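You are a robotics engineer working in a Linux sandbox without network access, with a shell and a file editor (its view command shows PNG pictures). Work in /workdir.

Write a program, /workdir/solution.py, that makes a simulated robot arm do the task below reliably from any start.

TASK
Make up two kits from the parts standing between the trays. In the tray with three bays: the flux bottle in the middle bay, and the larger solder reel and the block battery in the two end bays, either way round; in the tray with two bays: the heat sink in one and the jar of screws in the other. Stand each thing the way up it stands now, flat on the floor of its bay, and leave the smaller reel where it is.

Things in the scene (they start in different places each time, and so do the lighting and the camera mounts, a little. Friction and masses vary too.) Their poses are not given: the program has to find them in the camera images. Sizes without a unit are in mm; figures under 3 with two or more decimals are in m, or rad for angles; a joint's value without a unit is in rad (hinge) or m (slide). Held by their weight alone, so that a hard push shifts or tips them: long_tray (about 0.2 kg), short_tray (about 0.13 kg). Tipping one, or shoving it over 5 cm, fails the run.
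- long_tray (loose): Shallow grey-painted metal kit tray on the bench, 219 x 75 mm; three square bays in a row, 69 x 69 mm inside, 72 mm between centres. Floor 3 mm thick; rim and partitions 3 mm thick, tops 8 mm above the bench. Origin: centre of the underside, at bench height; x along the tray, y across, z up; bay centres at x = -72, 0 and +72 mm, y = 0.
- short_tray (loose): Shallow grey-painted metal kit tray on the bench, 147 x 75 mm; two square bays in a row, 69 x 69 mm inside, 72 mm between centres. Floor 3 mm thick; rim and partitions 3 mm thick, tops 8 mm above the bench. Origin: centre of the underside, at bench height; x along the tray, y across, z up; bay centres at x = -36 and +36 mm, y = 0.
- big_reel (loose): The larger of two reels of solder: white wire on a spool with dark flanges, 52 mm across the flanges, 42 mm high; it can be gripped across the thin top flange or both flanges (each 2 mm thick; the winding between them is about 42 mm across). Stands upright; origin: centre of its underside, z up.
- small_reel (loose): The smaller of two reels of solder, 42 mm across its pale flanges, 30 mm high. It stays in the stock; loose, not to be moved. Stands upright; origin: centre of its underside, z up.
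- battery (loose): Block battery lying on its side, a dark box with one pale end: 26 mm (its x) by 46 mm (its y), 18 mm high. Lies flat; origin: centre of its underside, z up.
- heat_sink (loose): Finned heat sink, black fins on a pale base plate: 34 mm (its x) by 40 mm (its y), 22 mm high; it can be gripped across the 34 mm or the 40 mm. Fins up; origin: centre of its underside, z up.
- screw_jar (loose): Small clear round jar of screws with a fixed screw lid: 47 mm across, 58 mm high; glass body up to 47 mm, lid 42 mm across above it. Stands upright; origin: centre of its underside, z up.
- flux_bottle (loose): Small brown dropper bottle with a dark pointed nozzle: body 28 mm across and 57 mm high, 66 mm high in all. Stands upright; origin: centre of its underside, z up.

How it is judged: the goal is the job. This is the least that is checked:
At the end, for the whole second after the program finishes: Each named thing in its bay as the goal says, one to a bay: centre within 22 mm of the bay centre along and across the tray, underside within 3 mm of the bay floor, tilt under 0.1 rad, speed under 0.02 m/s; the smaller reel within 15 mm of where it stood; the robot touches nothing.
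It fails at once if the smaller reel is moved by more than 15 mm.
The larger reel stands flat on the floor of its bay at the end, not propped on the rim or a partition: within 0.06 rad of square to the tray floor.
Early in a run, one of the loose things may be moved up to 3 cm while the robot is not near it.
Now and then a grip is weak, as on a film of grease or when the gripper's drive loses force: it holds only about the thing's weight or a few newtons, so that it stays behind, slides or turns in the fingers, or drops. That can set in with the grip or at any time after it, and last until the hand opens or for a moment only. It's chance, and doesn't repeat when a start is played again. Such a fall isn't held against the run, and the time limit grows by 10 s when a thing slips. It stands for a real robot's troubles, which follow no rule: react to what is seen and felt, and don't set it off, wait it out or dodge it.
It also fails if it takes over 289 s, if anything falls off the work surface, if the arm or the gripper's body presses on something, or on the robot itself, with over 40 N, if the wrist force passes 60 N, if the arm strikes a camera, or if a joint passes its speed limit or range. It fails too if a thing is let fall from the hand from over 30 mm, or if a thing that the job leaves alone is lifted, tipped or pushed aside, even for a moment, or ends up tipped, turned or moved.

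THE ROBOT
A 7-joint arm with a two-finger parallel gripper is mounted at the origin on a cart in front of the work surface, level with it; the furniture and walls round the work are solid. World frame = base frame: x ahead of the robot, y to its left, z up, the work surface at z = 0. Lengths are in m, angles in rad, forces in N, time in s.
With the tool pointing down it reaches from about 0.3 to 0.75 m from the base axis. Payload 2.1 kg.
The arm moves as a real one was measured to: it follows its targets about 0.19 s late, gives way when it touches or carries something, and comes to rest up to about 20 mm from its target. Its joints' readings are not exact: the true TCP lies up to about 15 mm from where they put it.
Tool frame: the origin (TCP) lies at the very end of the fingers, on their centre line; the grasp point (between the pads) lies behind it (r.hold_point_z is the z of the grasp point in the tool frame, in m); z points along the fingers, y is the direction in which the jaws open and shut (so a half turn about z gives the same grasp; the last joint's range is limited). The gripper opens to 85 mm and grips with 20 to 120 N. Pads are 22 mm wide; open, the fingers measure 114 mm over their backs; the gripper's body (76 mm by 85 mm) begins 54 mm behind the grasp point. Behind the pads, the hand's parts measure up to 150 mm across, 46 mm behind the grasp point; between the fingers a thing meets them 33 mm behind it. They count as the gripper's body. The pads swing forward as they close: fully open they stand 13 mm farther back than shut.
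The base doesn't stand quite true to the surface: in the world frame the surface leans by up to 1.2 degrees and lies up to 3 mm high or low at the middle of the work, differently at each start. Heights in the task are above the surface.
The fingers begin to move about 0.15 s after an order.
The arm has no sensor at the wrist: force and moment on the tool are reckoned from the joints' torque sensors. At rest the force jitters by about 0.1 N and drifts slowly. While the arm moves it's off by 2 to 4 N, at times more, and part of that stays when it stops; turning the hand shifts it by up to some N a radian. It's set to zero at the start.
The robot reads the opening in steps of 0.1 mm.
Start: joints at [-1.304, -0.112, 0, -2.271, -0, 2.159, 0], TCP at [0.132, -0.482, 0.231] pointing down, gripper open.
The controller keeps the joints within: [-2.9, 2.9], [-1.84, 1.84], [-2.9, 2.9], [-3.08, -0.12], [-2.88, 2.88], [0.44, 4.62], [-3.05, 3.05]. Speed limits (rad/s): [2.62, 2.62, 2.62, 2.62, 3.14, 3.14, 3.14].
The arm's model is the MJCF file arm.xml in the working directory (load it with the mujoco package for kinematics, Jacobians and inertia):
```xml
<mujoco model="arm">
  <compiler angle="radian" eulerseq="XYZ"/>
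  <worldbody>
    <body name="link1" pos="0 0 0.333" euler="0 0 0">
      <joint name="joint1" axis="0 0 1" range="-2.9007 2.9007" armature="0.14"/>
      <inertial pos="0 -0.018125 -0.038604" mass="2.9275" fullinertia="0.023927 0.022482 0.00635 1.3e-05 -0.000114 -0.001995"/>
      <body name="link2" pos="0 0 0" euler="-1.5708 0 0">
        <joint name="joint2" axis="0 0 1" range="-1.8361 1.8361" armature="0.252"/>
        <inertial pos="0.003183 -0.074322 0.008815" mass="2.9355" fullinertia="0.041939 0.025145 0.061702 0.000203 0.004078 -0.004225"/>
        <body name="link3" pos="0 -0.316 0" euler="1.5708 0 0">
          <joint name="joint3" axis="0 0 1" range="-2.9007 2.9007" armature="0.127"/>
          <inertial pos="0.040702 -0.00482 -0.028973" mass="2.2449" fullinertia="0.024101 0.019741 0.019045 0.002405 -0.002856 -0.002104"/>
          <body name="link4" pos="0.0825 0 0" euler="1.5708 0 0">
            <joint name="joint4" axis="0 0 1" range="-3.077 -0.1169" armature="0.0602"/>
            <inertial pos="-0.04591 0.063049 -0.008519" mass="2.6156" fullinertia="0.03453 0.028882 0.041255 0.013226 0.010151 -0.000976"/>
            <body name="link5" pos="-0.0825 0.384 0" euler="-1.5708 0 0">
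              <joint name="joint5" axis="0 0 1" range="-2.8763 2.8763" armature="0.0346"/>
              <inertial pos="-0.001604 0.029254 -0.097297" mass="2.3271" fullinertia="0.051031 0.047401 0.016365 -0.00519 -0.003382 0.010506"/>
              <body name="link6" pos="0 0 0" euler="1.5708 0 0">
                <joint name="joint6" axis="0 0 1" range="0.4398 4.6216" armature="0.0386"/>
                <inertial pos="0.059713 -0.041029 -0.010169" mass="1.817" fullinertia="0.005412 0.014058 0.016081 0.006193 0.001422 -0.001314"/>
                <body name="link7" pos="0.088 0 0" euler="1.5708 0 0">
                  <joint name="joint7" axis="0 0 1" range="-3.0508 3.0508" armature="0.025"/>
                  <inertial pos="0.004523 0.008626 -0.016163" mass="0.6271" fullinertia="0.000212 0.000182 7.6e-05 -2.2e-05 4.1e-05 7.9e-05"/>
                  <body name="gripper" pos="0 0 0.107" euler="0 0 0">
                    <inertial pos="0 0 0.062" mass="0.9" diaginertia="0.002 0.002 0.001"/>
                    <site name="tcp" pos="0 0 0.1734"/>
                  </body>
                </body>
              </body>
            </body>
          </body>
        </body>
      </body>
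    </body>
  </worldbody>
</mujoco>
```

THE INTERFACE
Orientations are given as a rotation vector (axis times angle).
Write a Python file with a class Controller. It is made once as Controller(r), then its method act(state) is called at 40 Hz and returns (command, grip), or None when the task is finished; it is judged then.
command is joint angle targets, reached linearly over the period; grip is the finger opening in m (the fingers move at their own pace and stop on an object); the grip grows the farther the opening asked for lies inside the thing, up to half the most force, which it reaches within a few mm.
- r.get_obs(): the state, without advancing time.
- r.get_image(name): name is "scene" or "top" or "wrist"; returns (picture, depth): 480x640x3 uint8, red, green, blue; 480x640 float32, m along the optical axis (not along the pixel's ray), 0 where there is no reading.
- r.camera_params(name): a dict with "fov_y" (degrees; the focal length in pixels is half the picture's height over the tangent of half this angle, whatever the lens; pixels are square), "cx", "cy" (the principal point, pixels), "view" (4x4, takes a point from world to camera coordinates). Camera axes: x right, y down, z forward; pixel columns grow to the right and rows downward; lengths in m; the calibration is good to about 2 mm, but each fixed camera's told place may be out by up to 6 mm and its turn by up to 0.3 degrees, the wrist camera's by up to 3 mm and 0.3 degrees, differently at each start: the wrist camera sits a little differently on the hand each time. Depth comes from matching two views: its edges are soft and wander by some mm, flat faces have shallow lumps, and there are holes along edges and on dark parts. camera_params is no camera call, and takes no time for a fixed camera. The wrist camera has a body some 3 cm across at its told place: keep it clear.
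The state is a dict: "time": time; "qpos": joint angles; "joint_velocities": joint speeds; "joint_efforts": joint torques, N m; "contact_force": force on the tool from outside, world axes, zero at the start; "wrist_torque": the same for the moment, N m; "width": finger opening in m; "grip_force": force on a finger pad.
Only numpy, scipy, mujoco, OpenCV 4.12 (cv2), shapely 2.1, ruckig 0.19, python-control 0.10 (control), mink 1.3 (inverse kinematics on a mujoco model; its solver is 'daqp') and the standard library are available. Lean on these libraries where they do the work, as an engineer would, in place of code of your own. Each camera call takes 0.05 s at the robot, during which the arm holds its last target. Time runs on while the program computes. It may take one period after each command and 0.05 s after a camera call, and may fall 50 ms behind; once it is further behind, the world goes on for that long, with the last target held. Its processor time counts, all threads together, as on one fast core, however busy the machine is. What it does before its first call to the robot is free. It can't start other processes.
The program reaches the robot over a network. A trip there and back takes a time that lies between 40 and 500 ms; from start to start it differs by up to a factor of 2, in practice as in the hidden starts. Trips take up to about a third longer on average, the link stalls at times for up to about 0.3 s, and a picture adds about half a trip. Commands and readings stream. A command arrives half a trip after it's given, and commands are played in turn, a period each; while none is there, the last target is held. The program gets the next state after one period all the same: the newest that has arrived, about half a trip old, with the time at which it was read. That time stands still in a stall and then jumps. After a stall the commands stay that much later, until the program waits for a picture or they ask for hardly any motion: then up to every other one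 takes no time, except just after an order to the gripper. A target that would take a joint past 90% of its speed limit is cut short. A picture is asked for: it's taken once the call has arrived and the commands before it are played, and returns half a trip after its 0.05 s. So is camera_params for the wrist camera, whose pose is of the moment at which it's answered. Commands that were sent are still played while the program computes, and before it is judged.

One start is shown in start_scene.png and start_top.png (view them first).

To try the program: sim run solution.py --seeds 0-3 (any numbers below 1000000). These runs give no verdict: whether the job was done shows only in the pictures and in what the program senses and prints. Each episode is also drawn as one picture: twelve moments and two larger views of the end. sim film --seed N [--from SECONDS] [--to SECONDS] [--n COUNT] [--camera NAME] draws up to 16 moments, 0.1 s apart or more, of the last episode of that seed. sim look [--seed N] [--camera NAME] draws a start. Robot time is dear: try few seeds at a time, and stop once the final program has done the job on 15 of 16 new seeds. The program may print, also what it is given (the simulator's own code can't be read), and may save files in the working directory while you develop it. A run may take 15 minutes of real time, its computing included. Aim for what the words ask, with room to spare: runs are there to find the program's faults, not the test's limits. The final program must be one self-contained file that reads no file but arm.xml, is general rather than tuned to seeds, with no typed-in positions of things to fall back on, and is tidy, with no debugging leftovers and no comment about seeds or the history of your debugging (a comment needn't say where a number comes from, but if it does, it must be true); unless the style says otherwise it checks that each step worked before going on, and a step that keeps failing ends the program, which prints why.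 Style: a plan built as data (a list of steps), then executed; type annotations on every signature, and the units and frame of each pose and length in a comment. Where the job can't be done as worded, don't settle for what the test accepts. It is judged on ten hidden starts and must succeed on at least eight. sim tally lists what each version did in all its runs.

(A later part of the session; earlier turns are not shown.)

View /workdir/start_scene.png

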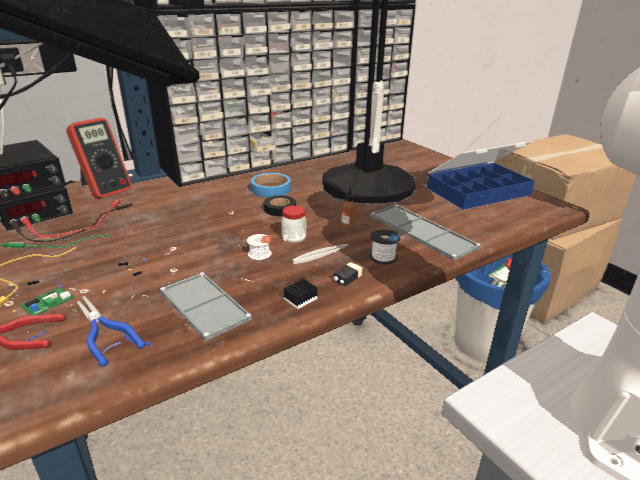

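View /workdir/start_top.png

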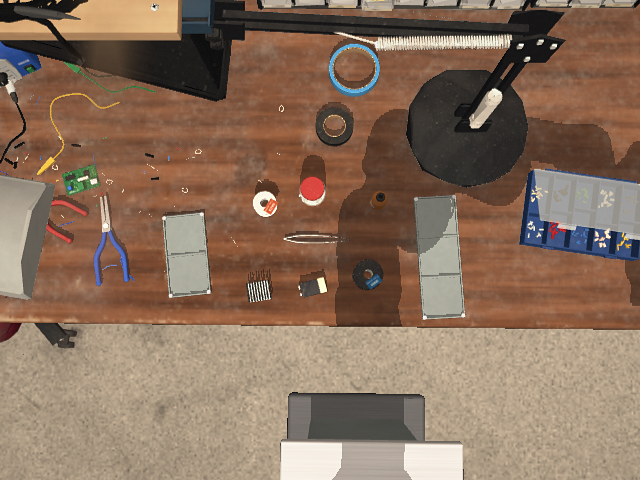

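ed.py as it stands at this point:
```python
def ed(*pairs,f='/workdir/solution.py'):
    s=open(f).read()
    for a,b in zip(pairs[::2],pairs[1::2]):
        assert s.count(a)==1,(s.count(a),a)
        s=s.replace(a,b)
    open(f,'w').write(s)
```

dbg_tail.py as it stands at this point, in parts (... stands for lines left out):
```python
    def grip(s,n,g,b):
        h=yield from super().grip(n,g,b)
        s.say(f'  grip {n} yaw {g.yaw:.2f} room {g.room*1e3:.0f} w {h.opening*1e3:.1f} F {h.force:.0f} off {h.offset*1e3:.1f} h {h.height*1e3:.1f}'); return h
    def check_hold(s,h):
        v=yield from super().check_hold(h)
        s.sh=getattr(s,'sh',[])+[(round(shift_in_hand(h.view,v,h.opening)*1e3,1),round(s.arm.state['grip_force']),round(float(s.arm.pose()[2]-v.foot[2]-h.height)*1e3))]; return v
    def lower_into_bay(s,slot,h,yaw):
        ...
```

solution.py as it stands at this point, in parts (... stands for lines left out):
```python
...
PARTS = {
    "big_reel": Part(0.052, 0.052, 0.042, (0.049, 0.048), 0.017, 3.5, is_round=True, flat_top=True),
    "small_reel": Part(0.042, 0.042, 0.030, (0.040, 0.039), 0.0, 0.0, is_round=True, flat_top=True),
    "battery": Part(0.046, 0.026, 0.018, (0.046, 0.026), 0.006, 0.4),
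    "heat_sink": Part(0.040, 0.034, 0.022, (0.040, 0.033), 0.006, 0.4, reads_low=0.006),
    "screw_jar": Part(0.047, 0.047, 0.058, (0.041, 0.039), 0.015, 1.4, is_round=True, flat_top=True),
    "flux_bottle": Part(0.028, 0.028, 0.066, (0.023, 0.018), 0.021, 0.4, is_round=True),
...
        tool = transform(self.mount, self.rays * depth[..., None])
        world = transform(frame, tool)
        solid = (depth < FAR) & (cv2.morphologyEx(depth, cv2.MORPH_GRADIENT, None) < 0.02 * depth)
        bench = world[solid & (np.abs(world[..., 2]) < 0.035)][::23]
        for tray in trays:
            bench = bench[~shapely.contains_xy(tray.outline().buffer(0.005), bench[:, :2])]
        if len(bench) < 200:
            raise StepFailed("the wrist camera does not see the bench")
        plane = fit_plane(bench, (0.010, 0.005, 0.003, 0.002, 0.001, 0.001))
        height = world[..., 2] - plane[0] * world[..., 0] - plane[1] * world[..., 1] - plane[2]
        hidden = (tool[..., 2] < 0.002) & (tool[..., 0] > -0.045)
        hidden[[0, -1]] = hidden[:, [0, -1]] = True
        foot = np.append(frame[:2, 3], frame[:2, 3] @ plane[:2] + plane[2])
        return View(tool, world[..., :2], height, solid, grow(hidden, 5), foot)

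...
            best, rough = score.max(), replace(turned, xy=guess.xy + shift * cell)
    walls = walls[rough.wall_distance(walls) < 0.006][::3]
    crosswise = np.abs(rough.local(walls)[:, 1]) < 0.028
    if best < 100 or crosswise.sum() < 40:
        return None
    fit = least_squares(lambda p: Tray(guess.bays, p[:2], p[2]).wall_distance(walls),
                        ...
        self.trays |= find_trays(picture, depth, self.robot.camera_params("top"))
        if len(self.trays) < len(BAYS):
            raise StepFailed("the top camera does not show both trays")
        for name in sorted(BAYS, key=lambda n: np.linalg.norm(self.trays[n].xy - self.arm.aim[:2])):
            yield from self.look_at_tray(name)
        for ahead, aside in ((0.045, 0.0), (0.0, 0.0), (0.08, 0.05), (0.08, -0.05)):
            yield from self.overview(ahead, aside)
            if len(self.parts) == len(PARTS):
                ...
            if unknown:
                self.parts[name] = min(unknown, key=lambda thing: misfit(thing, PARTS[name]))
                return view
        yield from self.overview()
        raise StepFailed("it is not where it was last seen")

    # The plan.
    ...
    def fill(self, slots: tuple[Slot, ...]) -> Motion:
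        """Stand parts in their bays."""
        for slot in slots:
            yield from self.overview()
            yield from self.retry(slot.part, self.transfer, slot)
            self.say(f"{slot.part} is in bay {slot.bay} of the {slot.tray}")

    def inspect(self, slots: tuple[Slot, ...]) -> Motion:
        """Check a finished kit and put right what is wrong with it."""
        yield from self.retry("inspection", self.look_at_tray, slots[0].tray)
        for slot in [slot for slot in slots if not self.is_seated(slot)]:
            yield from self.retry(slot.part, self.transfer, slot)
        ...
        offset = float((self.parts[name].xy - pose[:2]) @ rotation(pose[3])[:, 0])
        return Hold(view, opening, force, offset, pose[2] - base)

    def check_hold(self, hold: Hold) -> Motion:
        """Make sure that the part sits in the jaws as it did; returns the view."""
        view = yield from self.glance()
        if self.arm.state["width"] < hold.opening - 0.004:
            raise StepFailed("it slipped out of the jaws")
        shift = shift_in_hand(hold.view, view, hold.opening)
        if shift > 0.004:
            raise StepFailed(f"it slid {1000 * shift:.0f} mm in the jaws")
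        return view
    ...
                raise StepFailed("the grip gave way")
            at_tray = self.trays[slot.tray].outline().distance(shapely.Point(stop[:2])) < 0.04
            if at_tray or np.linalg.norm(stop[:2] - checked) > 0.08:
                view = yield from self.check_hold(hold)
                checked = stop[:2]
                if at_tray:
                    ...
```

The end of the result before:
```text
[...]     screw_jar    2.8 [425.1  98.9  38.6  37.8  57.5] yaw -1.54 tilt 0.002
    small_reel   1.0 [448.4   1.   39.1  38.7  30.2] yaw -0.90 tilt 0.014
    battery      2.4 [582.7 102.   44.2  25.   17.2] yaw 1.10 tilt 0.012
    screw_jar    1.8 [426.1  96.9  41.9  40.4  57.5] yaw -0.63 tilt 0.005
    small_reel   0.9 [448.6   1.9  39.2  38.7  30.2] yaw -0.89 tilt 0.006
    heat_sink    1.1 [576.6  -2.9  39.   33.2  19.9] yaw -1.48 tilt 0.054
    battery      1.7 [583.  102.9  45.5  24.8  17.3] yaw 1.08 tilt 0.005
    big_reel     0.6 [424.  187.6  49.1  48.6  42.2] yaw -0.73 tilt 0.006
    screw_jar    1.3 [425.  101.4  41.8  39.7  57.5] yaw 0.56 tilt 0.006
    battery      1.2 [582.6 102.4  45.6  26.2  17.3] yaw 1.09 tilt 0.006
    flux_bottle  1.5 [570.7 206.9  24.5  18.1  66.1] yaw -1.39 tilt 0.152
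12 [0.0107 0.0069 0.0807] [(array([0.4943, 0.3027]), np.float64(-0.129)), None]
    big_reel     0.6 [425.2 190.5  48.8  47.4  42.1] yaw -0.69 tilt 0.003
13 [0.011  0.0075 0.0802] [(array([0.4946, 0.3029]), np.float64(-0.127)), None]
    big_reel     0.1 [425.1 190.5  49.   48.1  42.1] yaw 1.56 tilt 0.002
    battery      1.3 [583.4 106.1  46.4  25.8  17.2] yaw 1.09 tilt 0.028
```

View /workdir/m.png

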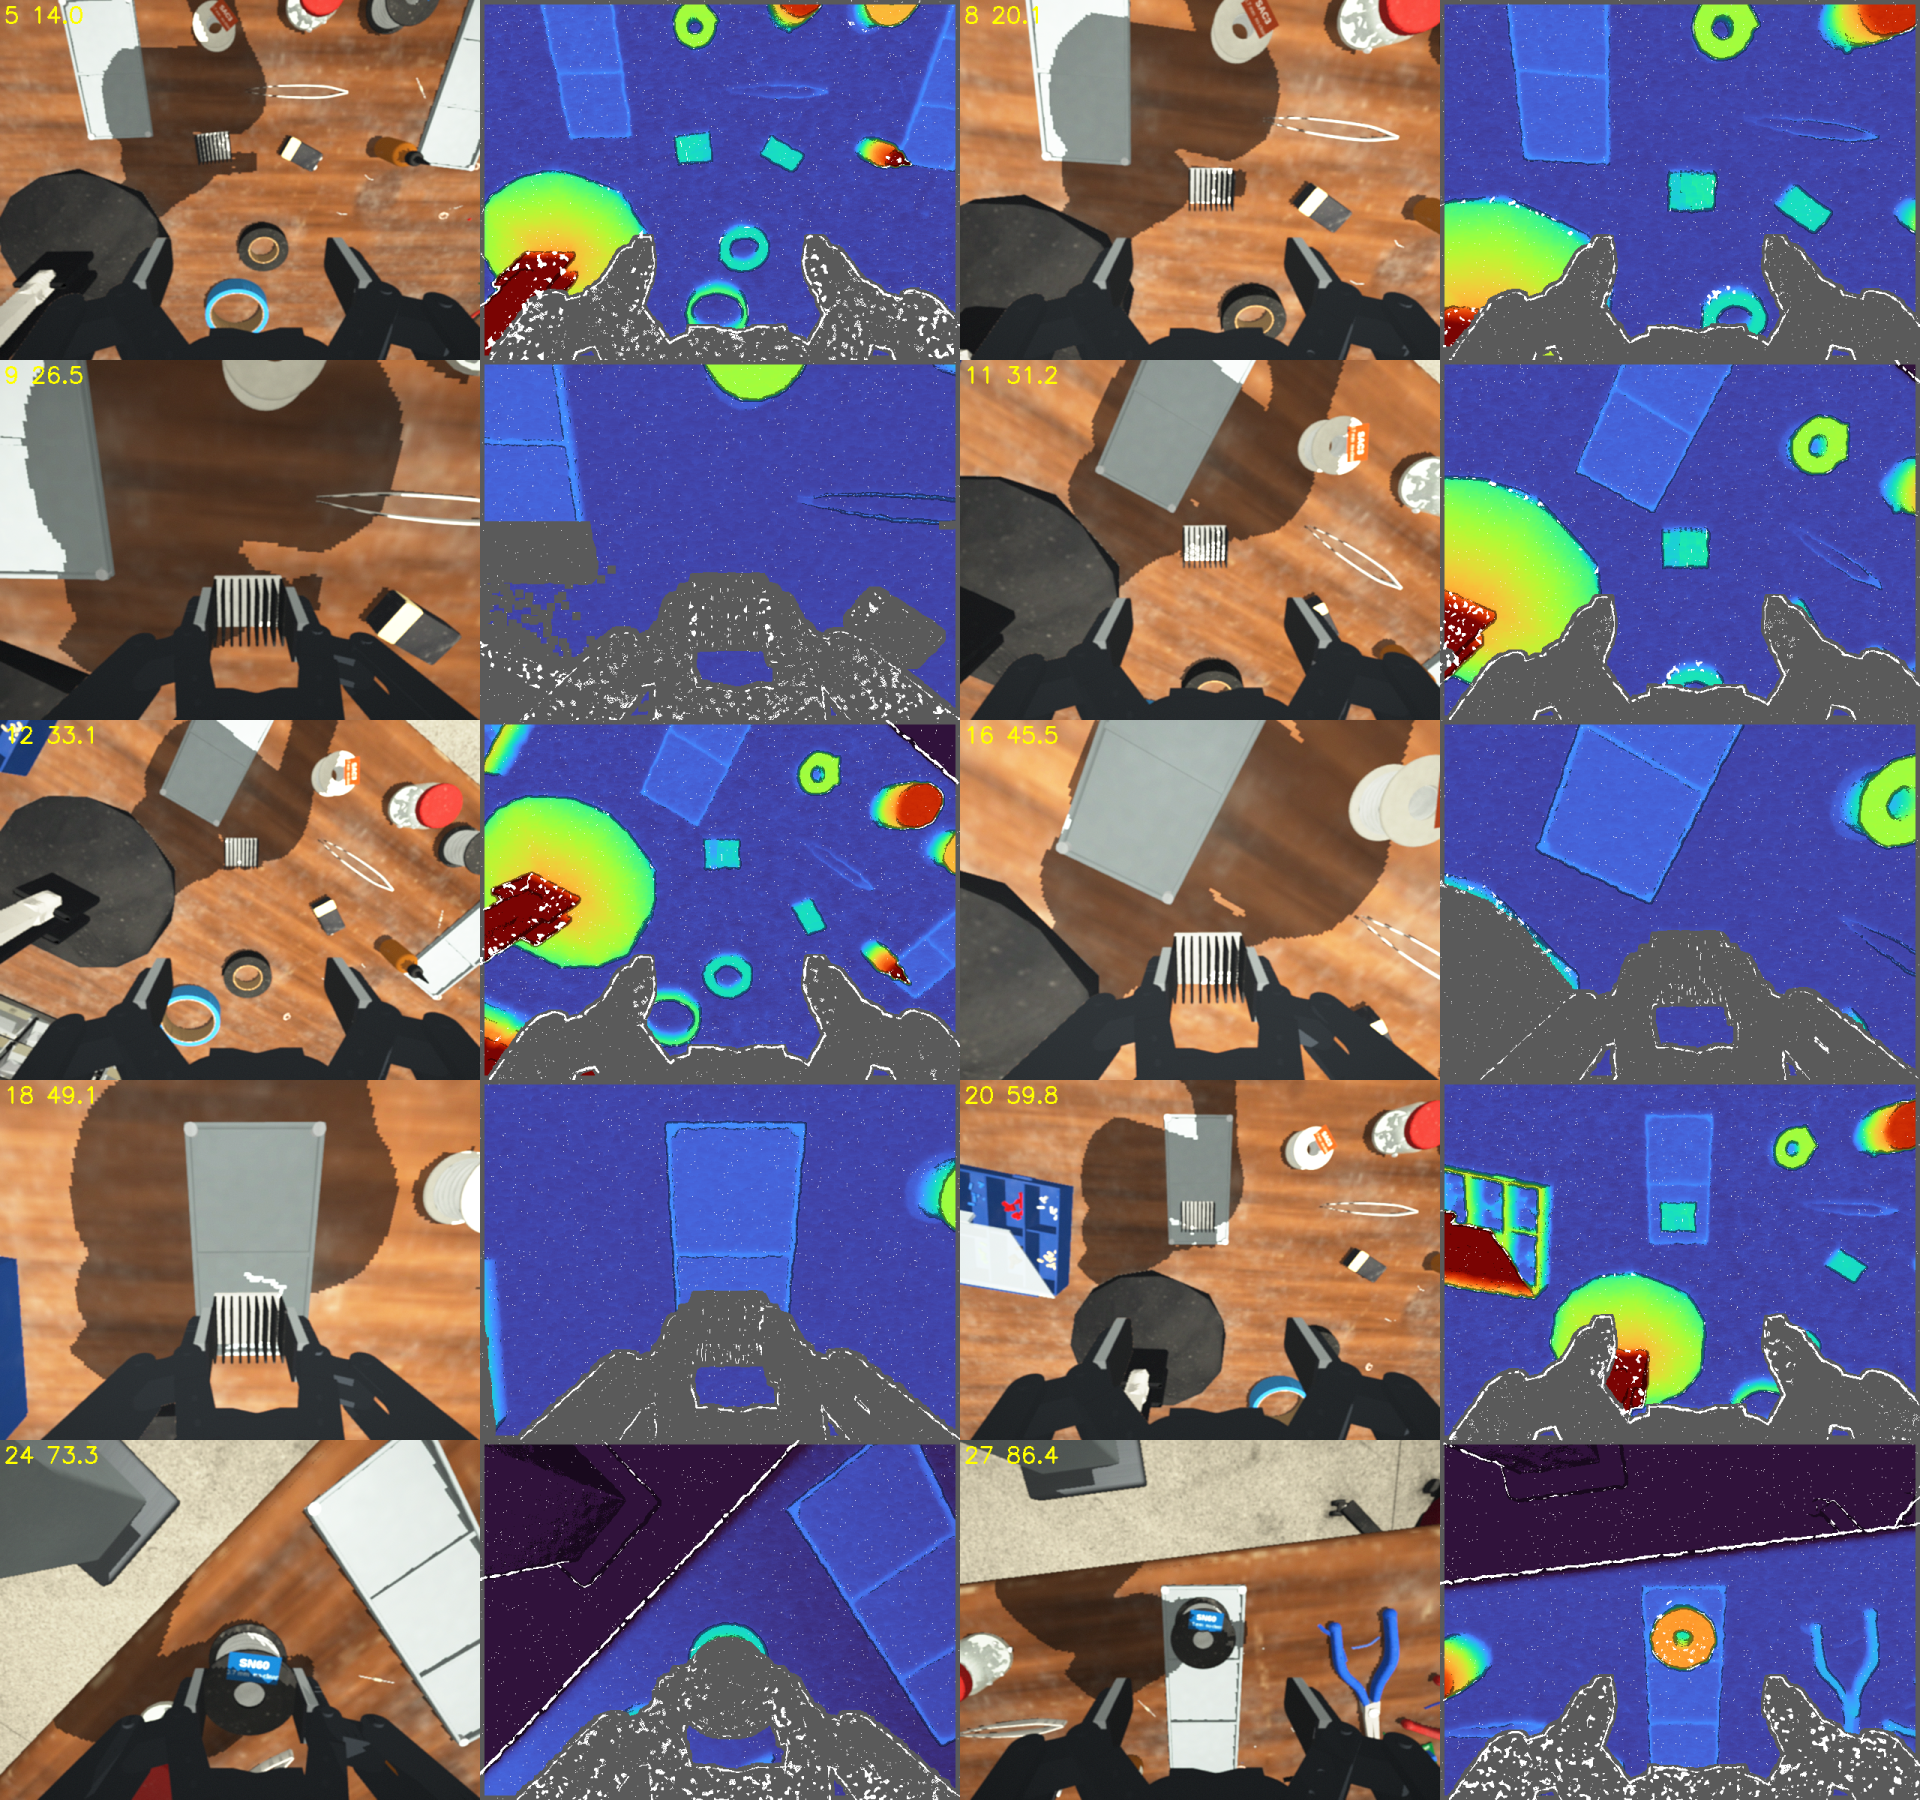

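```bash
cd /workdir; python - <<'E'
from ed import ed
ed('''        bench = world[solid & (np.abs(world[..., 2]) < 0.035)][::23]
''','''        hidden = (tool[..., 2] < 0.002) & (tool[..., 0] > -0.045)
        hidden[[0, -1]] = hidden[:, [0, -1]] = True
        brink = grow(solid & (world[..., 2] < -0.1), 35)
        bench = world[solid & ~hidden & ~brink & (np.abs(world[..., 2]) < 0.035)][::23]
''',
'''        hidden = (tool[..., 2] < 0.002) & (tool[..., 0] > -0.045)
        hidden[[0, -1]] = hidden[:, [0, -1]] = True
        foot''','        foot',
'best < 100 or crosswise.sum() < 40','best < 55 or min(crosswise.sum(), (~crosswise).sum()) < 40',
'''        for name in sorted(BAYS, key=lambda n: np.linalg.norm(self.trays[n].xy - self.arm.aim[:2])):
            yield from self.look_at_tray(name)
''','',
'''            yield from self.overview()
            yield from self.retry(slot.part''','''            yield from self.retry(slot.tray, self.look_at_tray, slot.tray)
            yield from self.retry("overview", self.overview)
            yield from self.retry(slot.part''',
'self.retry("inspection", ','self.retry(slots[0].tray, ')
E
cat >> dbg_tail.py <<'E'
    def update_tray(s,n,v):
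        o=s.trays[n]; k=super().update_tray(n,v)
        s.sh=getattr(s,'sh',[])+['T%.0f,%.0f'%tuple((s.trays[n].xy-o.xy)*1e3) if k else 'T-']; return k
E
cat solution.py dbg_tail.py > dbg.py; time sim run dbg.py --seeds 2-5
```

```text
seed 2: ran (144.88 s, 2.02 s of it while the program computed)
  peaks (forces smoothed over 0.04 s; joint_speed as a share of its limit): {'wrist_N': 6.81, 'joint_speed': 0.49}
  printed:
    [ 17.4 s]   grip flux_bottle yaw 0.00 room 23 w 26.8 F 59 off -0.4 h 19.8
    [ 25.5 s]   down -0.1 holds ['T6,-6', (0.5, 59, 21), (0.5, 59, 19), 'T-2,2', (0.5, 59, 19), 'T1,1']
    [ 29.1 s] flux_bottle is in bay 1 of the long_tray
    [ 44.8 s]   grip heat_sink yaw 1.39 room 35 w 33.3 F 22 off -0.9 h 7.6
    [ 56.7 s]   down -0.3 holds ['T1,-1', 'T-0,-9', (0.5, 22, 20), (0.6, 22, 18), 'T0,4', (0.5, 22, 18), 'T0,-2']
    [ 60.3 s] heat_sink is in bay 1 of the short_tray
    [ 70.7 s]   grip screw_jar yaw 0.00 room 85 w 44.7 F 64 off 0.4 h 13.4
    [ 79.6 s]   down 0.5 holds ['T-0,-2', 'T-2,-0', (0.4, 64, 21), (0.4, 64, 19), 'T2,4', (0.4, 64, 19), 'T-0,-2']
    [ 83.2 s] screw_jar is in bay 0 of the short_tray
    [ 95.2 s]   grip big_reel yaw 0.00 room 33 w 47.0 F 61 off 0.0 h 16.9
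    [107.7 s]   down 0.2 holds ['T-0,-2', 'T1,-1', (0.4, 62, 46), (0.4, 62, 41), 'T-1,1', (0.4, 62, 41), 'T-0,0', (0.4, 62, 42), 'T-0,1']
    [111.2 s] big_reel is in bay 0 of the long_tray
    [122.8 s]   grip battery yaw 1.42 room 51 w 24.5 F 62 off 1.7 h 5.1
    [133.8 s]   down 0.7 holds ['T1,-1', 'T1,-1', (0.4, 61, 21), (0.4, 61, 20), 'T-2,1', (0.4, 61, 20), 'T0,1']
    [137.5 s] battery is in bay 2 of the long_tray
    [139.2 s] checked big_reel: -2.0, -2.7 mm from its bay's centre, top 45.2 mm above the bench
    [139.2 s] checked flux_bottle: +0.1, -1.5 mm from its bay's centre, top 69.5 mm above the bench
    [139.2 s] checked battery: +0.7, -1.8 mm from its bay's centre, top 20.4 mm above the bench
    [142.4 s] checked screw_jar: +1.1, +0.5 mm from its bay's centre, top 60.7 mm above the bench
    [142.4 s] checked heat_sink: +2.7, -0.1 mm from its bay's centre, top 23.5 mm above the bench
    [142.4 s] both kits are made up
    log 45349 trip 0.3777333333333333
seed 3: ran (152.31 s, 1.97 s of it while the program computed)
  peaks (forces smoothed over 0.04 s; joint_speed as a share of its limit): {'wrist_N': 7.68, 'joint_speed': 0.36}
  printed:
    [ 20.4 s]   grip big_reel yaw 0.00 room 30 w 47.0 F 61 off 0.6 h 16.5
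    [ 31.6 s]   down 0.5 holds ['T0,-4', (0.4, 62, 22), (0.4, 62, 18), 'T1,4', (0.4, 62, 18), 'T-0,-2']
    [ 35.2 s] big_reel is in bay 2 of the long_tray
    [ 47.5 s]   grip heat_sink yaw 0.39 room 32 w 38.8 F 63 off 0.8 h 5.4
    [ 56.0 s]   down 0.8 holds ['T-1,-2', 'T8,-3', (1.7, 63, 21), (1.8, 63, 18), 'T-2,1', (1.8, 63, 19), 'T1,1']
    [ 59.8 s] heat_sink is in bay 1 of the short_tray
    [ 71.8 s]   grip flux_bottle yaw 0.52 room 25 w 26.7 F 59 off 0.8 h 19.1
    [ 82.6 s]   down -0.3 holds ['T1,-2', 'T-0,-1', (0.5, 59, 21), (0.5, 59, 19), (0.5, 59, 19), 'T1,5', (0.5, 59, 19), 'T-0,-2']
    [ 86.3 s] flux_bottle is in bay 1 of the long_tray
    [ 98.5 s]   grip screw_jar yaw 0.00 room 43 w 45.1 F 62 off 0.3 h 13.3
    [111.1 s]   down 0.4 holds ['T-0,-2', 'T0,-1', (0.4, 62, 44), (0.4, 62, 41), 'T-2,2', (0.4, 62, 41), 'T1,1']
    [114.8 s] screw_jar is in bay 0 of the short_tray
    [127.6 s]   grip battery yaw 1.06 room 35 w 25.8 F 13 off 0.4 h 4.6
    [140.7 s]   down -1.5 holds ['T0,-0', 'T-1,-1', (0.4, 12, 21), (0.4, 12, 19), 'T0,7', (0.4, 12, 19), 'T0,-3']
    [144.5 s] battery is in bay 0 of the long_tray
    [146.6 s] checked battery: +4.4, -0.5 mm from its bay's centre, top 20.4 mm above the bench
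    [146.6 s] checked flux_bottle: +0.8, +0.4 mm from its bay's centre, top 69.0 mm above the bench
    [146.6 s] checked big_reel: -0.6, -0.5 mm from its bay's centre, top 44.9 mm above the bench
    [149.8 s] checked screw_jar: +0.3, -3.7 mm from its bay's centre, top 60.5 mm above the bench
    [149.8 s] checked heat_sink: -0.0, -2.9 mm from its bay's centre, top 20.6 mm above the bench
    [149.8 s] both kits are made up
    log 35789 trip 0.42779999999999996
seed 4: ran (152.12 s, 2.06 s of it while the program computed)
  peaks (forces smoothed over 0.04 s; joint_speed as a share of its limit): {'wrist_N': 8.4, 'joint_speed': 0.44}
  printed:
    [ 21.1 s]   grip big_reel yaw 0.26 room 23 w 47.2 F 61 off 0.1 h 17.0
    [ 31.2 s]   down 0.1 holds ['T4,8', (0.5, 62, 21), (0.5, 62, 19), 'T-2,1', (0.5, 62, 19), 'T0,1']
    [ 35.0 s] big_reel is in bay 2 of the long_tray
    [ 46.5 s]   grip battery yaw -1.39 room 46 w 24.6 F 62 off -0.6 h 4.3
    [ 58.3 s]   down 0.7 holds ['T1,-2', 'T-1,-1', (0.4, 62, 21), (0.4, 62, 18), 'T-2,4', (0.4, 62, 18), 'T0,1']
    [ 62.0 s] battery is in bay 0 of the long_tray
    [ 74.4 s]   grip screw_jar yaw -0.79 room 23 w 45.0 F 62 off 1.0 h 14.1
    [ 82.9 s]   down 0.7 holds ['T2,-1', 'T7,-11', (0.4, 62, 21), (0.4, 62, 19), 'T1,4', (0.4, 62, 19), 'T0,-1']
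    [ 86.5 s] screw_jar is in bay 1 of the short_tray
    [ 98.6 s]   grip flux_bottle yaw 0.00 room 87 w 26.8 F 59 off 0.9 h 20.1
    [110.3 s]   down 0.5 holds ['T-0,-2', 'T1,-3', (0.5, 59, 22), (0.5, 59, 20), 'T-2,2', (0.5, 59, 20), 'T0,0', (0.5, 59, 19), 'T0,1']
    [114.0 s] flux_bottle is in bay 1 of the long_tray
    [126.3 s]   grip heat_sink yaw 0.00 room 35 w 39.2 F 62 off 0.6 h 4.5
    [140.5 s]   down 0.1 holds ['T1,-2', 'T-1,-1', (2.0, 61, 20), (1.9, 61, 18), (2.3, 61, 18), 'T1,6', (1.6, 61, 17), 'T-1,-2']
    [144.3 s] heat_sink is in bay 0 of the short_tray
    [146.2 s] checked heat_sink: -1.4, +0.3 mm from its bay's centre, top 22.1 mm above the bench
    [146.2 s] checked screw_jar: -2.6, +1.1 mm from its bay's centre, top 60.6 mm above the bench
    [149.6 s] checked battery: -3.1, -0.2 mm from its bay's centre, top 20.4 mm above the bench
    [149.6 s] checked flux_bottle: +0.0, -0.8 mm from its bay's centre, top 69.3 mm above the bench
    [149.6 s] checked big_reel: -2.9, -1.1 mm from its bay's centre, top 45.1 mm above the bench
    [149.6 s] both kits are made up
    log 12290 trip 0.39999999999999997
seed 5: ran (159.42 s, 2.14 s of it while the program computed)
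  peaks (forces smoothed over 0.04 s; joint_speed as a share of its limit): {'wrist_N': 10.01, 'joint_speed': 0.47}
  printed:
    [ 18.8 s]   grip big_reel yaw 0.79 room 29 w 46.9 F 61 off 0.2 h 16.4
    [ 28.4 s]   down 0.4 holds ['T1,-10', (0.4, 62, 21), (0.4, 62, 17), 'T1,5', (0.4, 62, 17), 'T0,-2']
    [ 32.1 s] big_reel is in bay 2 of the long_tray
    [ 43.0 s]   grip flux_bottle yaw 0.00 room 39 w 26.7 F 59 off 1.1 h 20.1
    [ 56.8 s]   down 1.2 holds ['T-0,-2', 'T-1,-1', (0.5, 59, 23), (0.5, 59, 19), (0.5, 59, 19), 'T2,4', (0.5, 59, 18), 'T0,-2']
    [ 60.5 s] flux_bottle is in bay 1 of the long_tray
    [ 72.8 s]   grip screw_jar yaw 0.00 room 74 w 44.9 F 63 off 0.6 h 14.3
    [ 84.0 s]   down 0.3 holds ['T-1,-2', 'T6,-7', (0.4, 63, 22), (0.4, 63, 21), 'T-2,1', (0.4, 63, 21), 'T1,1']
    [ 87.8 s] screw_jar is in bay 1 of the short_tray
    [101.2 s]   grip battery yaw -1.52 room 50 w 24.5 F 62 off -0.0 h 4.5
    [117.0 s]   down -0.4 holds ['T1,-1', 'T-1,-1', (0.4, 62, 44), (0.4, 62, 42), (0.4, 62, 41), 'T1,5', (0.4, 62, 41), 'T-0,-2']
    [120.8 s] battery is in bay 0 of the long_tray
    [133.2 s]   grip heat_sink yaw 0.17 room 36 w 39.0 F 61 off 0.7 h 4.3
    [147.8 s]   down 0.2 holds ['T-1,-2', 'T0,-1', (2.2, 61, 19), (2.3, 61, 18), (2.1, 61, 19), 'T-3,2', (2.8, 61, 19), 'T0,1', (1.6, 61, 19), 'T-0,1']
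    [151.6 s] heat_sink is in bay 0 of the short_tray
    [153.5 s] checked heat_sink: +1.1, -0.1 mm from its bay's centre, top 21.3 mm above the bench
    [153.5 s] checked screw_jar: -1.3, -1.4 mm from its bay's centre, top 60.3 mm above the bench
    [156.8 s] checked battery: -1.5, -0.6 mm from its bay's centre, top 20.3 mm above the bench
    [156.8 s] checked flux_bottle: -2.8, -0.1 mm from its bay's centre, top 69.2 mm above the bench
    [156.8 s] checked big_reel: +1.1, -0.1 mm from its bay's centre, top 45.0 mm above the bench
    [156.8 s] both kits are made up
    log 53017 trip 0.41666666666666674
seed 2 drawn, picture: /workdir/pics/film_10_2.png
seed 3 drawn, picture: /workdir/pics/film_10_3.png
seed 4 drawn, picture: /workdir/pics/film_10_4.png
seed 5 drawn, picture: /workdir/pics/film_10_5.png
4 run

real	3m29.684s
user	0m0.024s
sys	0m0.000s
```

View /workdir/pics/film_10_3.png

```bash
cd /workdir; python - <<'E'
from ed import ed
ed('(0.046, 0.026), 0.006','(0.046, 0.026), 0.007','(0.040, 0.033), 0.006','(0.040, 0.033), 0.007',
'def check_hold(self, hold: Hold)','def check_hold(self, part: Part, hold: Hold)','if shift > 0.004:','if shift > 0.004 + part.reads_low / 3:',
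'self.check_hold(hold)','self.check_hold(PARTS[slot.part], hold)')
ed('check_hold(s,h)','check_hold(s,p,h)','check_hold(h)','check_hold(p,h)',f='dbg_tail.py')
E
cat > inj_tail.py <<'E'

_D=Controller
class Controller(_D):
    loose=None; armed=None; done=()
    def carry(s,slot,hold,height,stops):
        rng=np.random.default_rng(int(abs(stops[0,0])*1e7))
        if slot.part not in s.done and height<.03 and len(s.done)<4:
            s.done+=(slot.part,); L=np.linalg.norm(stops[0,:2]-stops[-1,:2])
            s.armed=(stops[-1,:2],rng.uniform(.012,min(L,.11)),hold.opening+(.0055 if slot.part=='big_reel' else .0025))
        yield from super().carry(slot,hold,height,stops)
    def find_part(s,n,y):
        v=yield from super().find_part(n,y); t=s.parts[n]
        if n in s.done: s.say(f'  see {n} {n in s.in_view} {(np.r_[t.xy,t.length,t.width,t.top]*1e3).round()} tilt {t.tilt:.2f}')
        return v
    def act(s,st):
        o=super().act(st)
        if o is None: return o
        if s.armed and np.linalg.norm(s.arm.aim[:2]-s.armed[0])<s.armed[1]:
            s.say(f'  INJECT at {s.armed[1]*1e3:.0f}'); s.loose=s.armed[2]; s.armed=None
        if s.loose and o[1]>s.loose: s.loose=None
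        return (o[0],s.loose) if s.loose else o
E
cat solution.py dbg_tail.py inj_tail.py > inj.py; time sim run inj.py --seeds 6-9 | cut -c1-150 | grep -v checked
```

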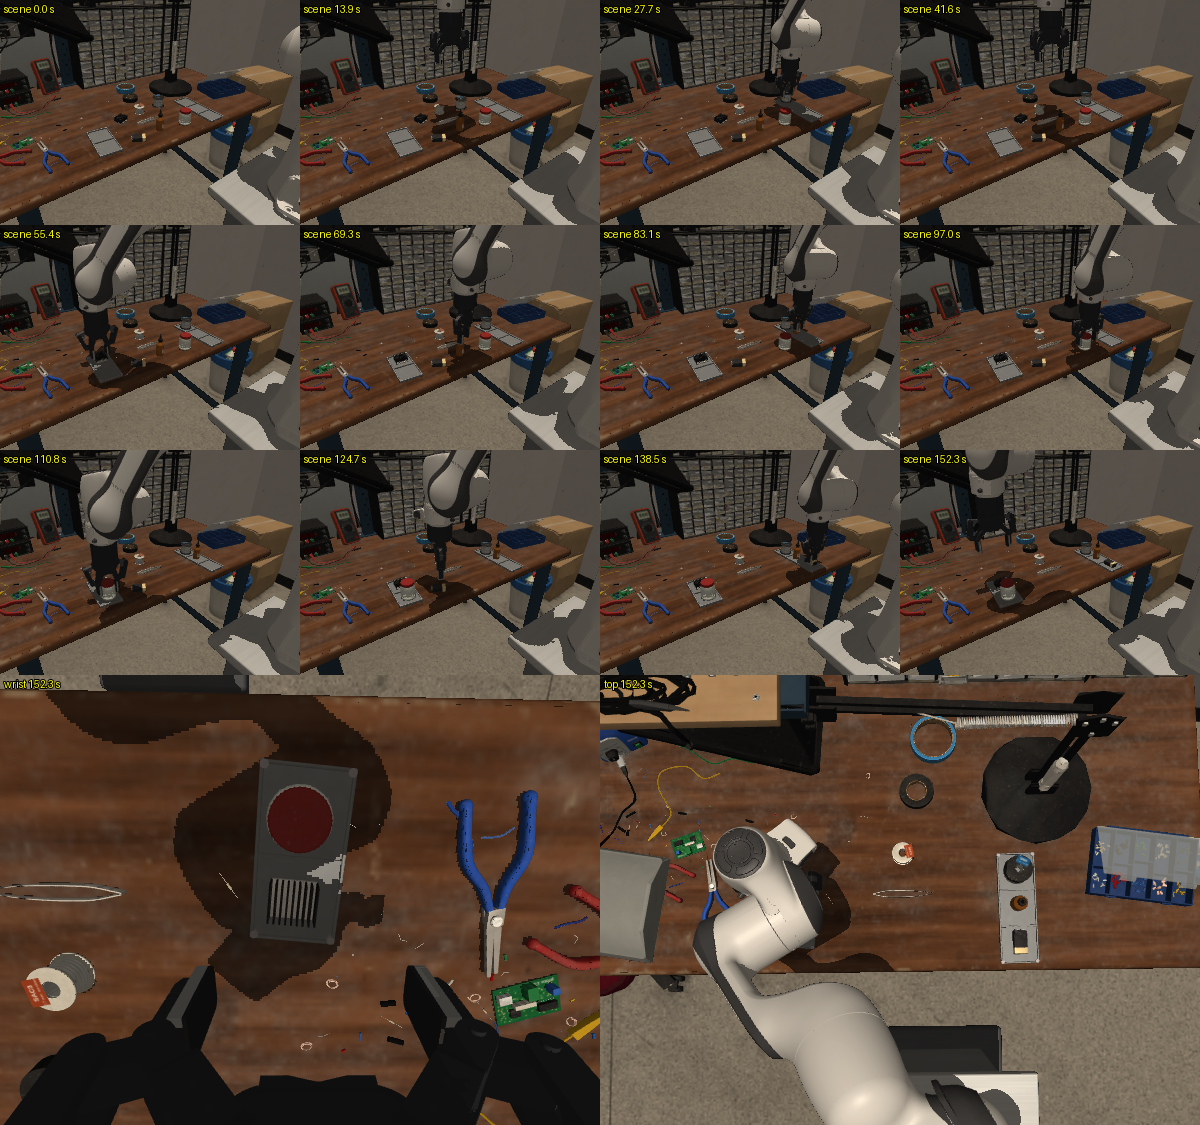

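```text
seed 6: ran (245.39 s, 2.71 s of it while the program computed)
  peaks (forces smoothed over 0.04 s; joint_speed as a share of its limit): {'wrist_N': 9.12, 'joint_speed': 0.43}
  printed:
    [ 18.2 s]   grip big_reel yaw -0.52 room 24 w 46.9 F 61 off -1.0 h 16.7
    [ 27.7 s]   INJECT at 23
    [ 33.5 s] big_reel, attempt 1: it slid 68 mm in the jaws
    [ 35.0 s]   see big_reel True [555. 299.  48.  48.  45.] tilt 0.00
    [ 39.7 s]   grip big_reel yaw 0.00 room 30 w 46.8 F 61 off 0.0 h 17.2
    [ 45.7 s]   down 0.3 holds ['T8,-5', (0.4, 62, 22), (0.4, 62, 19), (0.4, 62, 20), 'T-2,2', (0.4, 62, 21), 'T-1,-0', 'T2,-2', (0.4, 62, 22), 'T-2,2
    [ 49.5 s]   see big_reel True [561. 300.  49.  47.  45.] tilt 0.01
    [ 49.5 s] big_reel is in bay 2 of the long_tray
    [ 62.8 s]   grip heat_sink yaw -1.33 room 52 w 32.0 F 62 off 0.5 h 6.0
    [ 70.6 s]   INJECT at 18
    [ 76.2 s] heat_sink, attempt 1: it slid 34 mm in the jaws
    [ 78.2 s]   see heat_sink True [ 533. -117.   41.   33.   24.] tilt 0.01
    [ 79.9 s]   see heat_sink True [ 532. -117.   41.   32.   24.] tilt 0.01
    [ 84.4 s]   grip heat_sink yaw 0.06 room 40 w 32.2 F 60 off 0.2 h 5.7
    [ 92.6 s]   down -1.3 holds ['T1,-2', 'T-1,-7', (0.5, 62, 21), (0.6, 62, 18), (0.5, 62, 19), 'T1,5', 'T-1,-4', (0.6, 60, 21), 'T-0,2', (0.6, 60, 1
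    [ 96.8 s]   see heat_sink True [ 529. -132.   40.   32.   24.] tilt 0.01
    [ 96.8 s] heat_sink is in bay 1 of the short_tray
    [110.4 s]   grip battery yaw -1.42 room 58 w 24.3 F 60 off -1.1 h 5.9
    [118.6 s] battery, attempt 1: the grip gave way
    [120.6 s]   see battery True [478. 209.  45.  25.  17.] tilt 0.02
    [126.0 s]   grip battery yaw -0.19 room 22 w 26.1 F 5 off 1.2 h 5.8
    [130.1 s]   INJECT at 39
    [136.0 s] battery, attempt 2: it slid 34 mm in the jaws
    [137.7 s]   see battery True [428. 289.  46.  25.  24.] tilt 0.11
    [140.8 s]   see battery True [431. 286.  46.  25.  23.] tilt 0.10
    [147.8 s]   grip battery yaw 1.51 room 32 w 43.4 F 61 off 1.7 h 7.5
    [156.8 s]   down 2.2 holds ['T-1,-2', 'T1,-0', (0.4, 60, 21), (2.2, 63, 21), (2.3, 63, 18), 'T-3,3', 'T2,-1', (0.4, 61, 21), 'T-2,1', (0.4, 61, 19
    [160.8 s]   see battery True [419. 311.  46.  25.  20.] tilt 0.01
    [160.8 s] battery is in bay 0 of the long_tray
    [173.1 s]   grip flux_bottle yaw 0.00 room 59 w 26.7 F 59 off 0.5 h 19.2
    [178.9 s]   INJECT at 107
    [184.8 s] flux_bottle, attempt 1: it slid 12 mm in the jaws
    [186.4 s]   see flux_bottle True [501. 245.  24.  17.  66.] tilt 0.22
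    [190.8 s]   grip flux_bottle yaw 0.00 room 28 w 26.5 F 59 off 0.9 h 20.1
    [198.5 s]   down 0.4 holds ['T2,-2', 'T1,-2', (0.5, 59, 21), (0.5, 59, 19), (0.5, 59, 22), 'T-3,2', (0.5, 59, 19), 'T1,1']
    [202.2 s]   see flux_bottle True [491. 305.  23.  16.  69.] tilt 0.30
    [202.2 s] flux_bottle is in bay 1 of the long_tray
    [214.9 s]   grip screw_jar yaw 0.00 room 38 w 44.6 F 62 off 0.2 h 13.6
    [233.5 s]   down 0.0 holds ['T1,-2', 'T-1,-1', (0.4, 61, 44), (0.4, 61, 41), (0.4, 61, 40), (0.4, 61, 40), 'T1,5', (0.4, 61, 40), 'T-0,-1']
    [237.3 s] screw_jar is in bay 0 of the short_tray
    [242.5 s] both kits are made up
    log 33304 trip 0.47219999999999995
seed 7: ran (225.85 s, 2.37 s of it while the program computed)
  peaks (forces smoothed over 0.04 s; joint_speed as a share of its limit): {'wrist_N': 11.78, 'joint_speed': 0.44}
  printed:
    [ 18.1 s]   grip big_reel yaw 0.52 room 35 w 46.9 F 61 off 0.2 h 16.2
    [ 20.3 s]   INJECT at 89
    [ 26.1 s] big_reel, attempt 1: it slid 66 mm in the jaws
    [ 27.8 s]   see big_reel True [570. -48.  48.  48.  42.] tilt 0.00
    [ 32.6 s]   grip big_reel yaw 0.00 room 48 w 46.9 F 61 off 0.9 h 16.3
    [ 44.0 s]   down 0.5 holds ['T-1,-9', (0.4, 62, 25), (0.4, 62, 22), (0.4, 62, 19), 'T1,4', (0.4, 62, 19), 'T-0,-1']
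    [ 47.9 s]   see big_reel True [ 553. -129.   48.   48.   45.] tilt 0.01
    [ 47.9 s] big_reel is in bay 2 of the long_tray
    [ 59.3 s]   grip flux_bottle yaw 0.00 room 37 w 28.0 F 2 off 0.6 h 19.3
    [ 64.4 s]   INJECT at 98
    [ 70.2 s] flux_bottle, attempt 1: it slid 15 mm in the jaws
    [ 71.8 s]   see flux_bottle True [496. -68.  23.  17.  66.] tilt 0.39
    [ 76.6 s]   grip flux_bottle yaw 0.00 room 26 w 26.7 F 59 off 0.6 h 19.5
    [ 85.3 s]   down 0.3 holds ['T-0,-2', 'T-1,-0', (0.5, 59, 21), (0.6, 59, 19), (0.5, 59, 22), 'T1,4', (0.5, 59, 18), 'T1,-1']
    [ 89.3 s]   see flux_bottle True [ 480. -122.   24.   16.   69.] tilt 0.18
    [ 89.3 s] flux_bottle is in bay 1 of the long_tray
    [102.1 s]   grip screw_jar yaw 0.00 room 35 w 44.5 F 63 off 0.6 h 14.5
    [117.6 s]   down 0.5 holds ['T0,-2', 'T7,-7', (0.4, 63, 45), (0.4, 63, 41), (0.4, 63, 42), 'T-2,1', (0.4, 63, 42), 'T1,1']
    [121.6 s] screw_jar is in bay 1 of the short_tray
    [132.8 s]   grip heat_sink yaw -0.44 room 42 w 38.9 F 62 off -0.4 h 5.4
    [138.3 s]   INJECT at 104
    [144.4 s] heat_sink, attempt 1: it slid 39 mm in the jaws
    [147.0 s]   see heat_sink True [495. 208.  39.  32.  19.] tilt 0.04
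    [149.6 s]   see heat_sink True [497. 207.  39.  35.  19.] tilt 0.02
    [154.3 s]   grip heat_sink yaw 0.03 room 13 w 38.9 F 62 off 0.9 h 5.9
    [166.2 s]   down -0.3 holds ['T1,-1', 'T0,-1', (1.9, 62, 21), (2.1, 62, 19), (2.4, 24, 21), (2.4, 24, 19), 'T-3,2', (2.3, 24, 19), 'T0,1']
    [170.2 s]   see heat_sink True [456. 324.  38.  34.  22.] tilt 0.03
    [170.2 s] heat_sink is in bay 0 of the short_tray
    [183.7 s]   grip battery yaw 1.28 room 71 w 24.4 F 61 off 0.7 h 5.4
    [189.6 s]   INJECT at 34
    [195.6 s] battery, attempt 1: it slid 33 mm in the jaws
    [197.4 s]   see battery True [418. -88.  45.  24.  25.] tilt 0.27
    [199.3 s]   see battery True [418. -88.  45.  26.  25.] tilt 0.25
    [203.9 s]   grip battery yaw -0.10 room 18 w 25.1 F 57 off 0.5 h 5.2
    [213.3 s]   down 3.7 holds ['T2,-1', 'T-1,-1', (0.4, 61, 21), (0.3, 61, 18), 'T0,7', 'T0,-3', (0.4, 57, 20), 'T-1,3', (0.4, 57, 18), 'T0,-0']
    [217.3 s]   see battery True [ 412. -113.   45.   25.   20.] tilt 0.02
    [217.3 s] battery is in bay 0 of the long_tray
    [222.9 s] both kits are made up
    log 2407 trip 0.5166666666666666
seed 8: ran (162.68 s, 2.12 s of it while the program computed)
  peaks (forces smoothed over 0.04 s; joint_speed as a share of its limit): {'wrist_N': 6.49, 'joint_speed': 0.36}
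  printed:
    [ 16.2 s]   grip screw_jar yaw 0.00 room 24 w 44.6 F 64 off 0.6 h 14.1
    [ 20.4 s]   INJECT at 28
    [ 25.8 s] screw_jar, attempt 1: it slid 57 mm in the jaws
    [ 27.2 s]   see screw_jar True [ 530. -141.   42.   38.   61.] tilt 0.00
    [ 27.2 s] screw_jar is in bay 1 of the short_tray
    [ 39.2 s]   grip flux_bottle yaw 0.00 room 32 w 26.7 F 59 off 0.5 h 19.2
    [ 45.8 s]   INJECT at 17
    [ 51.1 s] flux_bottle, attempt 1: it slid 8 mm in the jaws
    [ 52.5 s]   see flux_bottle True [504. 332.  22.  17.  69.] tilt 0.19
    [ 52.5 s] flux_bottle is in bay 1 of the long_tray
    [ 65.1 s]   grip heat_sink yaw 1.10 room 76 w 32.4 F 60 off 1.5 h 5.4
    [ 72.8 s]   INJECT at 27
    [ 78.3 s] heat_sink, attempt 1: it slid 17 mm in the jaws
    [ 80.2 s]   see heat_sink True [ 460. -139.   40.   32.   24.] tilt 0.02
    [ 80.2 s] heat_sink is in bay 0 of the short_tray
    [ 92.1 s]   grip big_reel yaw 0.00 room 32 w 46.9 F 61 off 0.6 h 16.5
    [112.0 s]   down 0.4 holds ['T3,-6', (0.4, 64, 21), (0.4, 63, 18), 'T1,4', 'T-1,-3', 'T26,0', (0.5, 59, 21), (0.5, 59, 19), (0.6, 59, 19), 'T-1,2'
    [115.5 s] big_reel is in bay 2 of the long_tray
    [127.0 s]   grip battery yaw -1.16 room 91 w 25.9 F 10 off -0.0 h 5.2
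    [132.7 s]   INJECT at 52
    [137.2 s] battery, attempt 1: the grip gave way
    [139.0 s]   see battery True [439. 275.  45.  24.  17.] tilt 0.02
    [140.9 s]   see battery True [440. 274.  45.  24.  17.] tilt 0.01
    [145.1 s]   grip battery yaw 0.05 room 19 w 24.3 F 60 off -1.6 h 7.9
    [151.2 s]   down 0.1 holds ['T0,-1', 'T0,-1', (0.3, 10, 21), (0.4, 10, 19), 'T-2,3', (0.4, 59, 21), 'T0,-2', (0.4, 59, 19), 'T1,1']
    [154.8 s]   see battery True [430. 323.  46.  25.  20.] tilt 0.01
    [154.8 s] battery is in bay 0 of the long_tray
    [160.1 s] both kits are made up
    log 21850 trip 0.3777999999999999
seed 9: ran (210.26 s, 2.06 s of it while the program computed)
  peaks (forces smoothed over 0.04 s; joint_speed as a share of its limit): {'wrist_N': 13.19, 'joint_speed': 0.45}
  printed:
    [ 22.2 s]   grip battery yaw 1.34 room 81 w 24.2 F 60 off -1.1 h 8.5
    [ 24.8 s]   INJECT at 95
    [ 30.1 s] battery, attempt 1: the grip gave way
    [ 33.0 s]   see battery True [432. -26.  45.  25.  17.] tilt 0.01
    [ 35.4 s]   see battery True [431. -24.  45.  24.  17.] tilt 0.01
    [ 40.3 s]   grip battery yaw 0.60 room 73 w 24.5 F 61 off 1.2 h 5.2
    [ 52.9 s]   down 0.1 holds ['T-6,-12', (0.4, 60, 21), (0.4, 61, 21), (0.3, 61, 18), 'T1,6', (0.4, 61, 18), 'T-0,-2']
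    [ 57.0 s]   see battery True [ 419. -125.   45.   24.   20.] tilt 0.01
    [ 57.0 s] battery is in bay 0 of the long_tray
    [ 69.0 s]   grip big_reel yaw -0.26 room 28 w 46.9 F 61 off 0.4 h 16.7
    [ 76.0 s]   INJECT at 101
    [ 82.2 s] big_reel, attempt 1: it slid 68 mm in the jaws
    [ 83.9 s]   see big_reel True [536. -20.  49.  48.  42.] tilt 0.00
    [ 85.8 s]   see big_reel True [536. -20.  48.  48.  42.] tilt 0.01
    [ 90.5 s]   grip big_reel yaw 0.00 room 25 w 47.2 F 61 off 0.4 h 16.1
    [ 99.4 s]   down 0.7 holds ['T-0,-2', 'T-1,-1', (0.4, 62, 23), (0.4, 62, 19), (0.4, 62, 20), (0.4, 62, 22), (0.4, 62, 20), 'T1,4', (0.4, 62, 20), 
    [103.2 s]   see big_reel True [ 559. -117.   48.   48.   45.] tilt 0.01
    [103.2 s] big_reel is in bay 2 of the long_tray
    [116.9 s]   grip screw_jar yaw 0.00 room 25 w 44.7 F 64 off 0.2 h 14.4
    [122.2 s]   INJECT at 37
    [128.4 s] screw_jar, attempt 1: it slid 80 mm in the jaws
    [130.1 s]   see screw_jar True [536. 306.  41.  40.  61.] tilt 0.00
    [130.1 s] screw_jar is in bay 1 of the short_tray
    [142.0 s]   grip heat_sink yaw 0.37 room 39 w 38.9 F 62 off 0.9 h 6.1
    [155.3 s]   down 0.8 holds ['T-1,-2', 'T1,-9', (0.4, 64, 22), (0.4, 64, 20), 'T-1,1', 'T1,-0', 'T-1,-2', (1.8, 62, 44), (2.1, 62, 39), 'T-0,2', (2
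    [159.5 s] heat_sink is in bay 0 of the short_tray
    [172.6 s]   grip flux_bottle yaw 0.00 room 32 w 26.8 F 59 off 1.0 h 19.3
    [179.0 s]   INJECT at 82
    [184.9 s] flux_bottle, attempt 1: it slid 11 mm in the jaws
    [186.6 s]   see flux_bottle True [494. -65.  24.  17.  66.] tilt 0.27
    [191.2 s]   grip flux_bottle yaw 0.00 room 31 w 26.7 F 59 off 0.7 h 19.4
    [198.1 s]   down 0.4 holds ['T1,-1', 'T-0,-1', (0.5, 59, 21), (0.5, 59, 19), (0.5, 59, 21), 'T0,4', (0.5, 59, 19), 'T1,-1']
    [202.0 s]   see flux_bottle True [ 489. -120.   23.   18.   69.] tilt 0.24
    [202.0 s] flux_bottle is in bay 1 of the long_tray
    [207.4 s] both kits are made up
    log 85264 trip 0.5277999999999999
seed 6 drawn, picture: /workdir/pics/film_14_6.png
seed 7 drawn, picture: /workdir/pics/film_14_7.png
seed 8 drawn, picture: /workdir/pics/film_14_8.png
seed 9 drawn, picture: /workdir/pics/film_14_9.png
4 run

real	5m9.706s
user	0m0.025s
sys	0m0.007s
```

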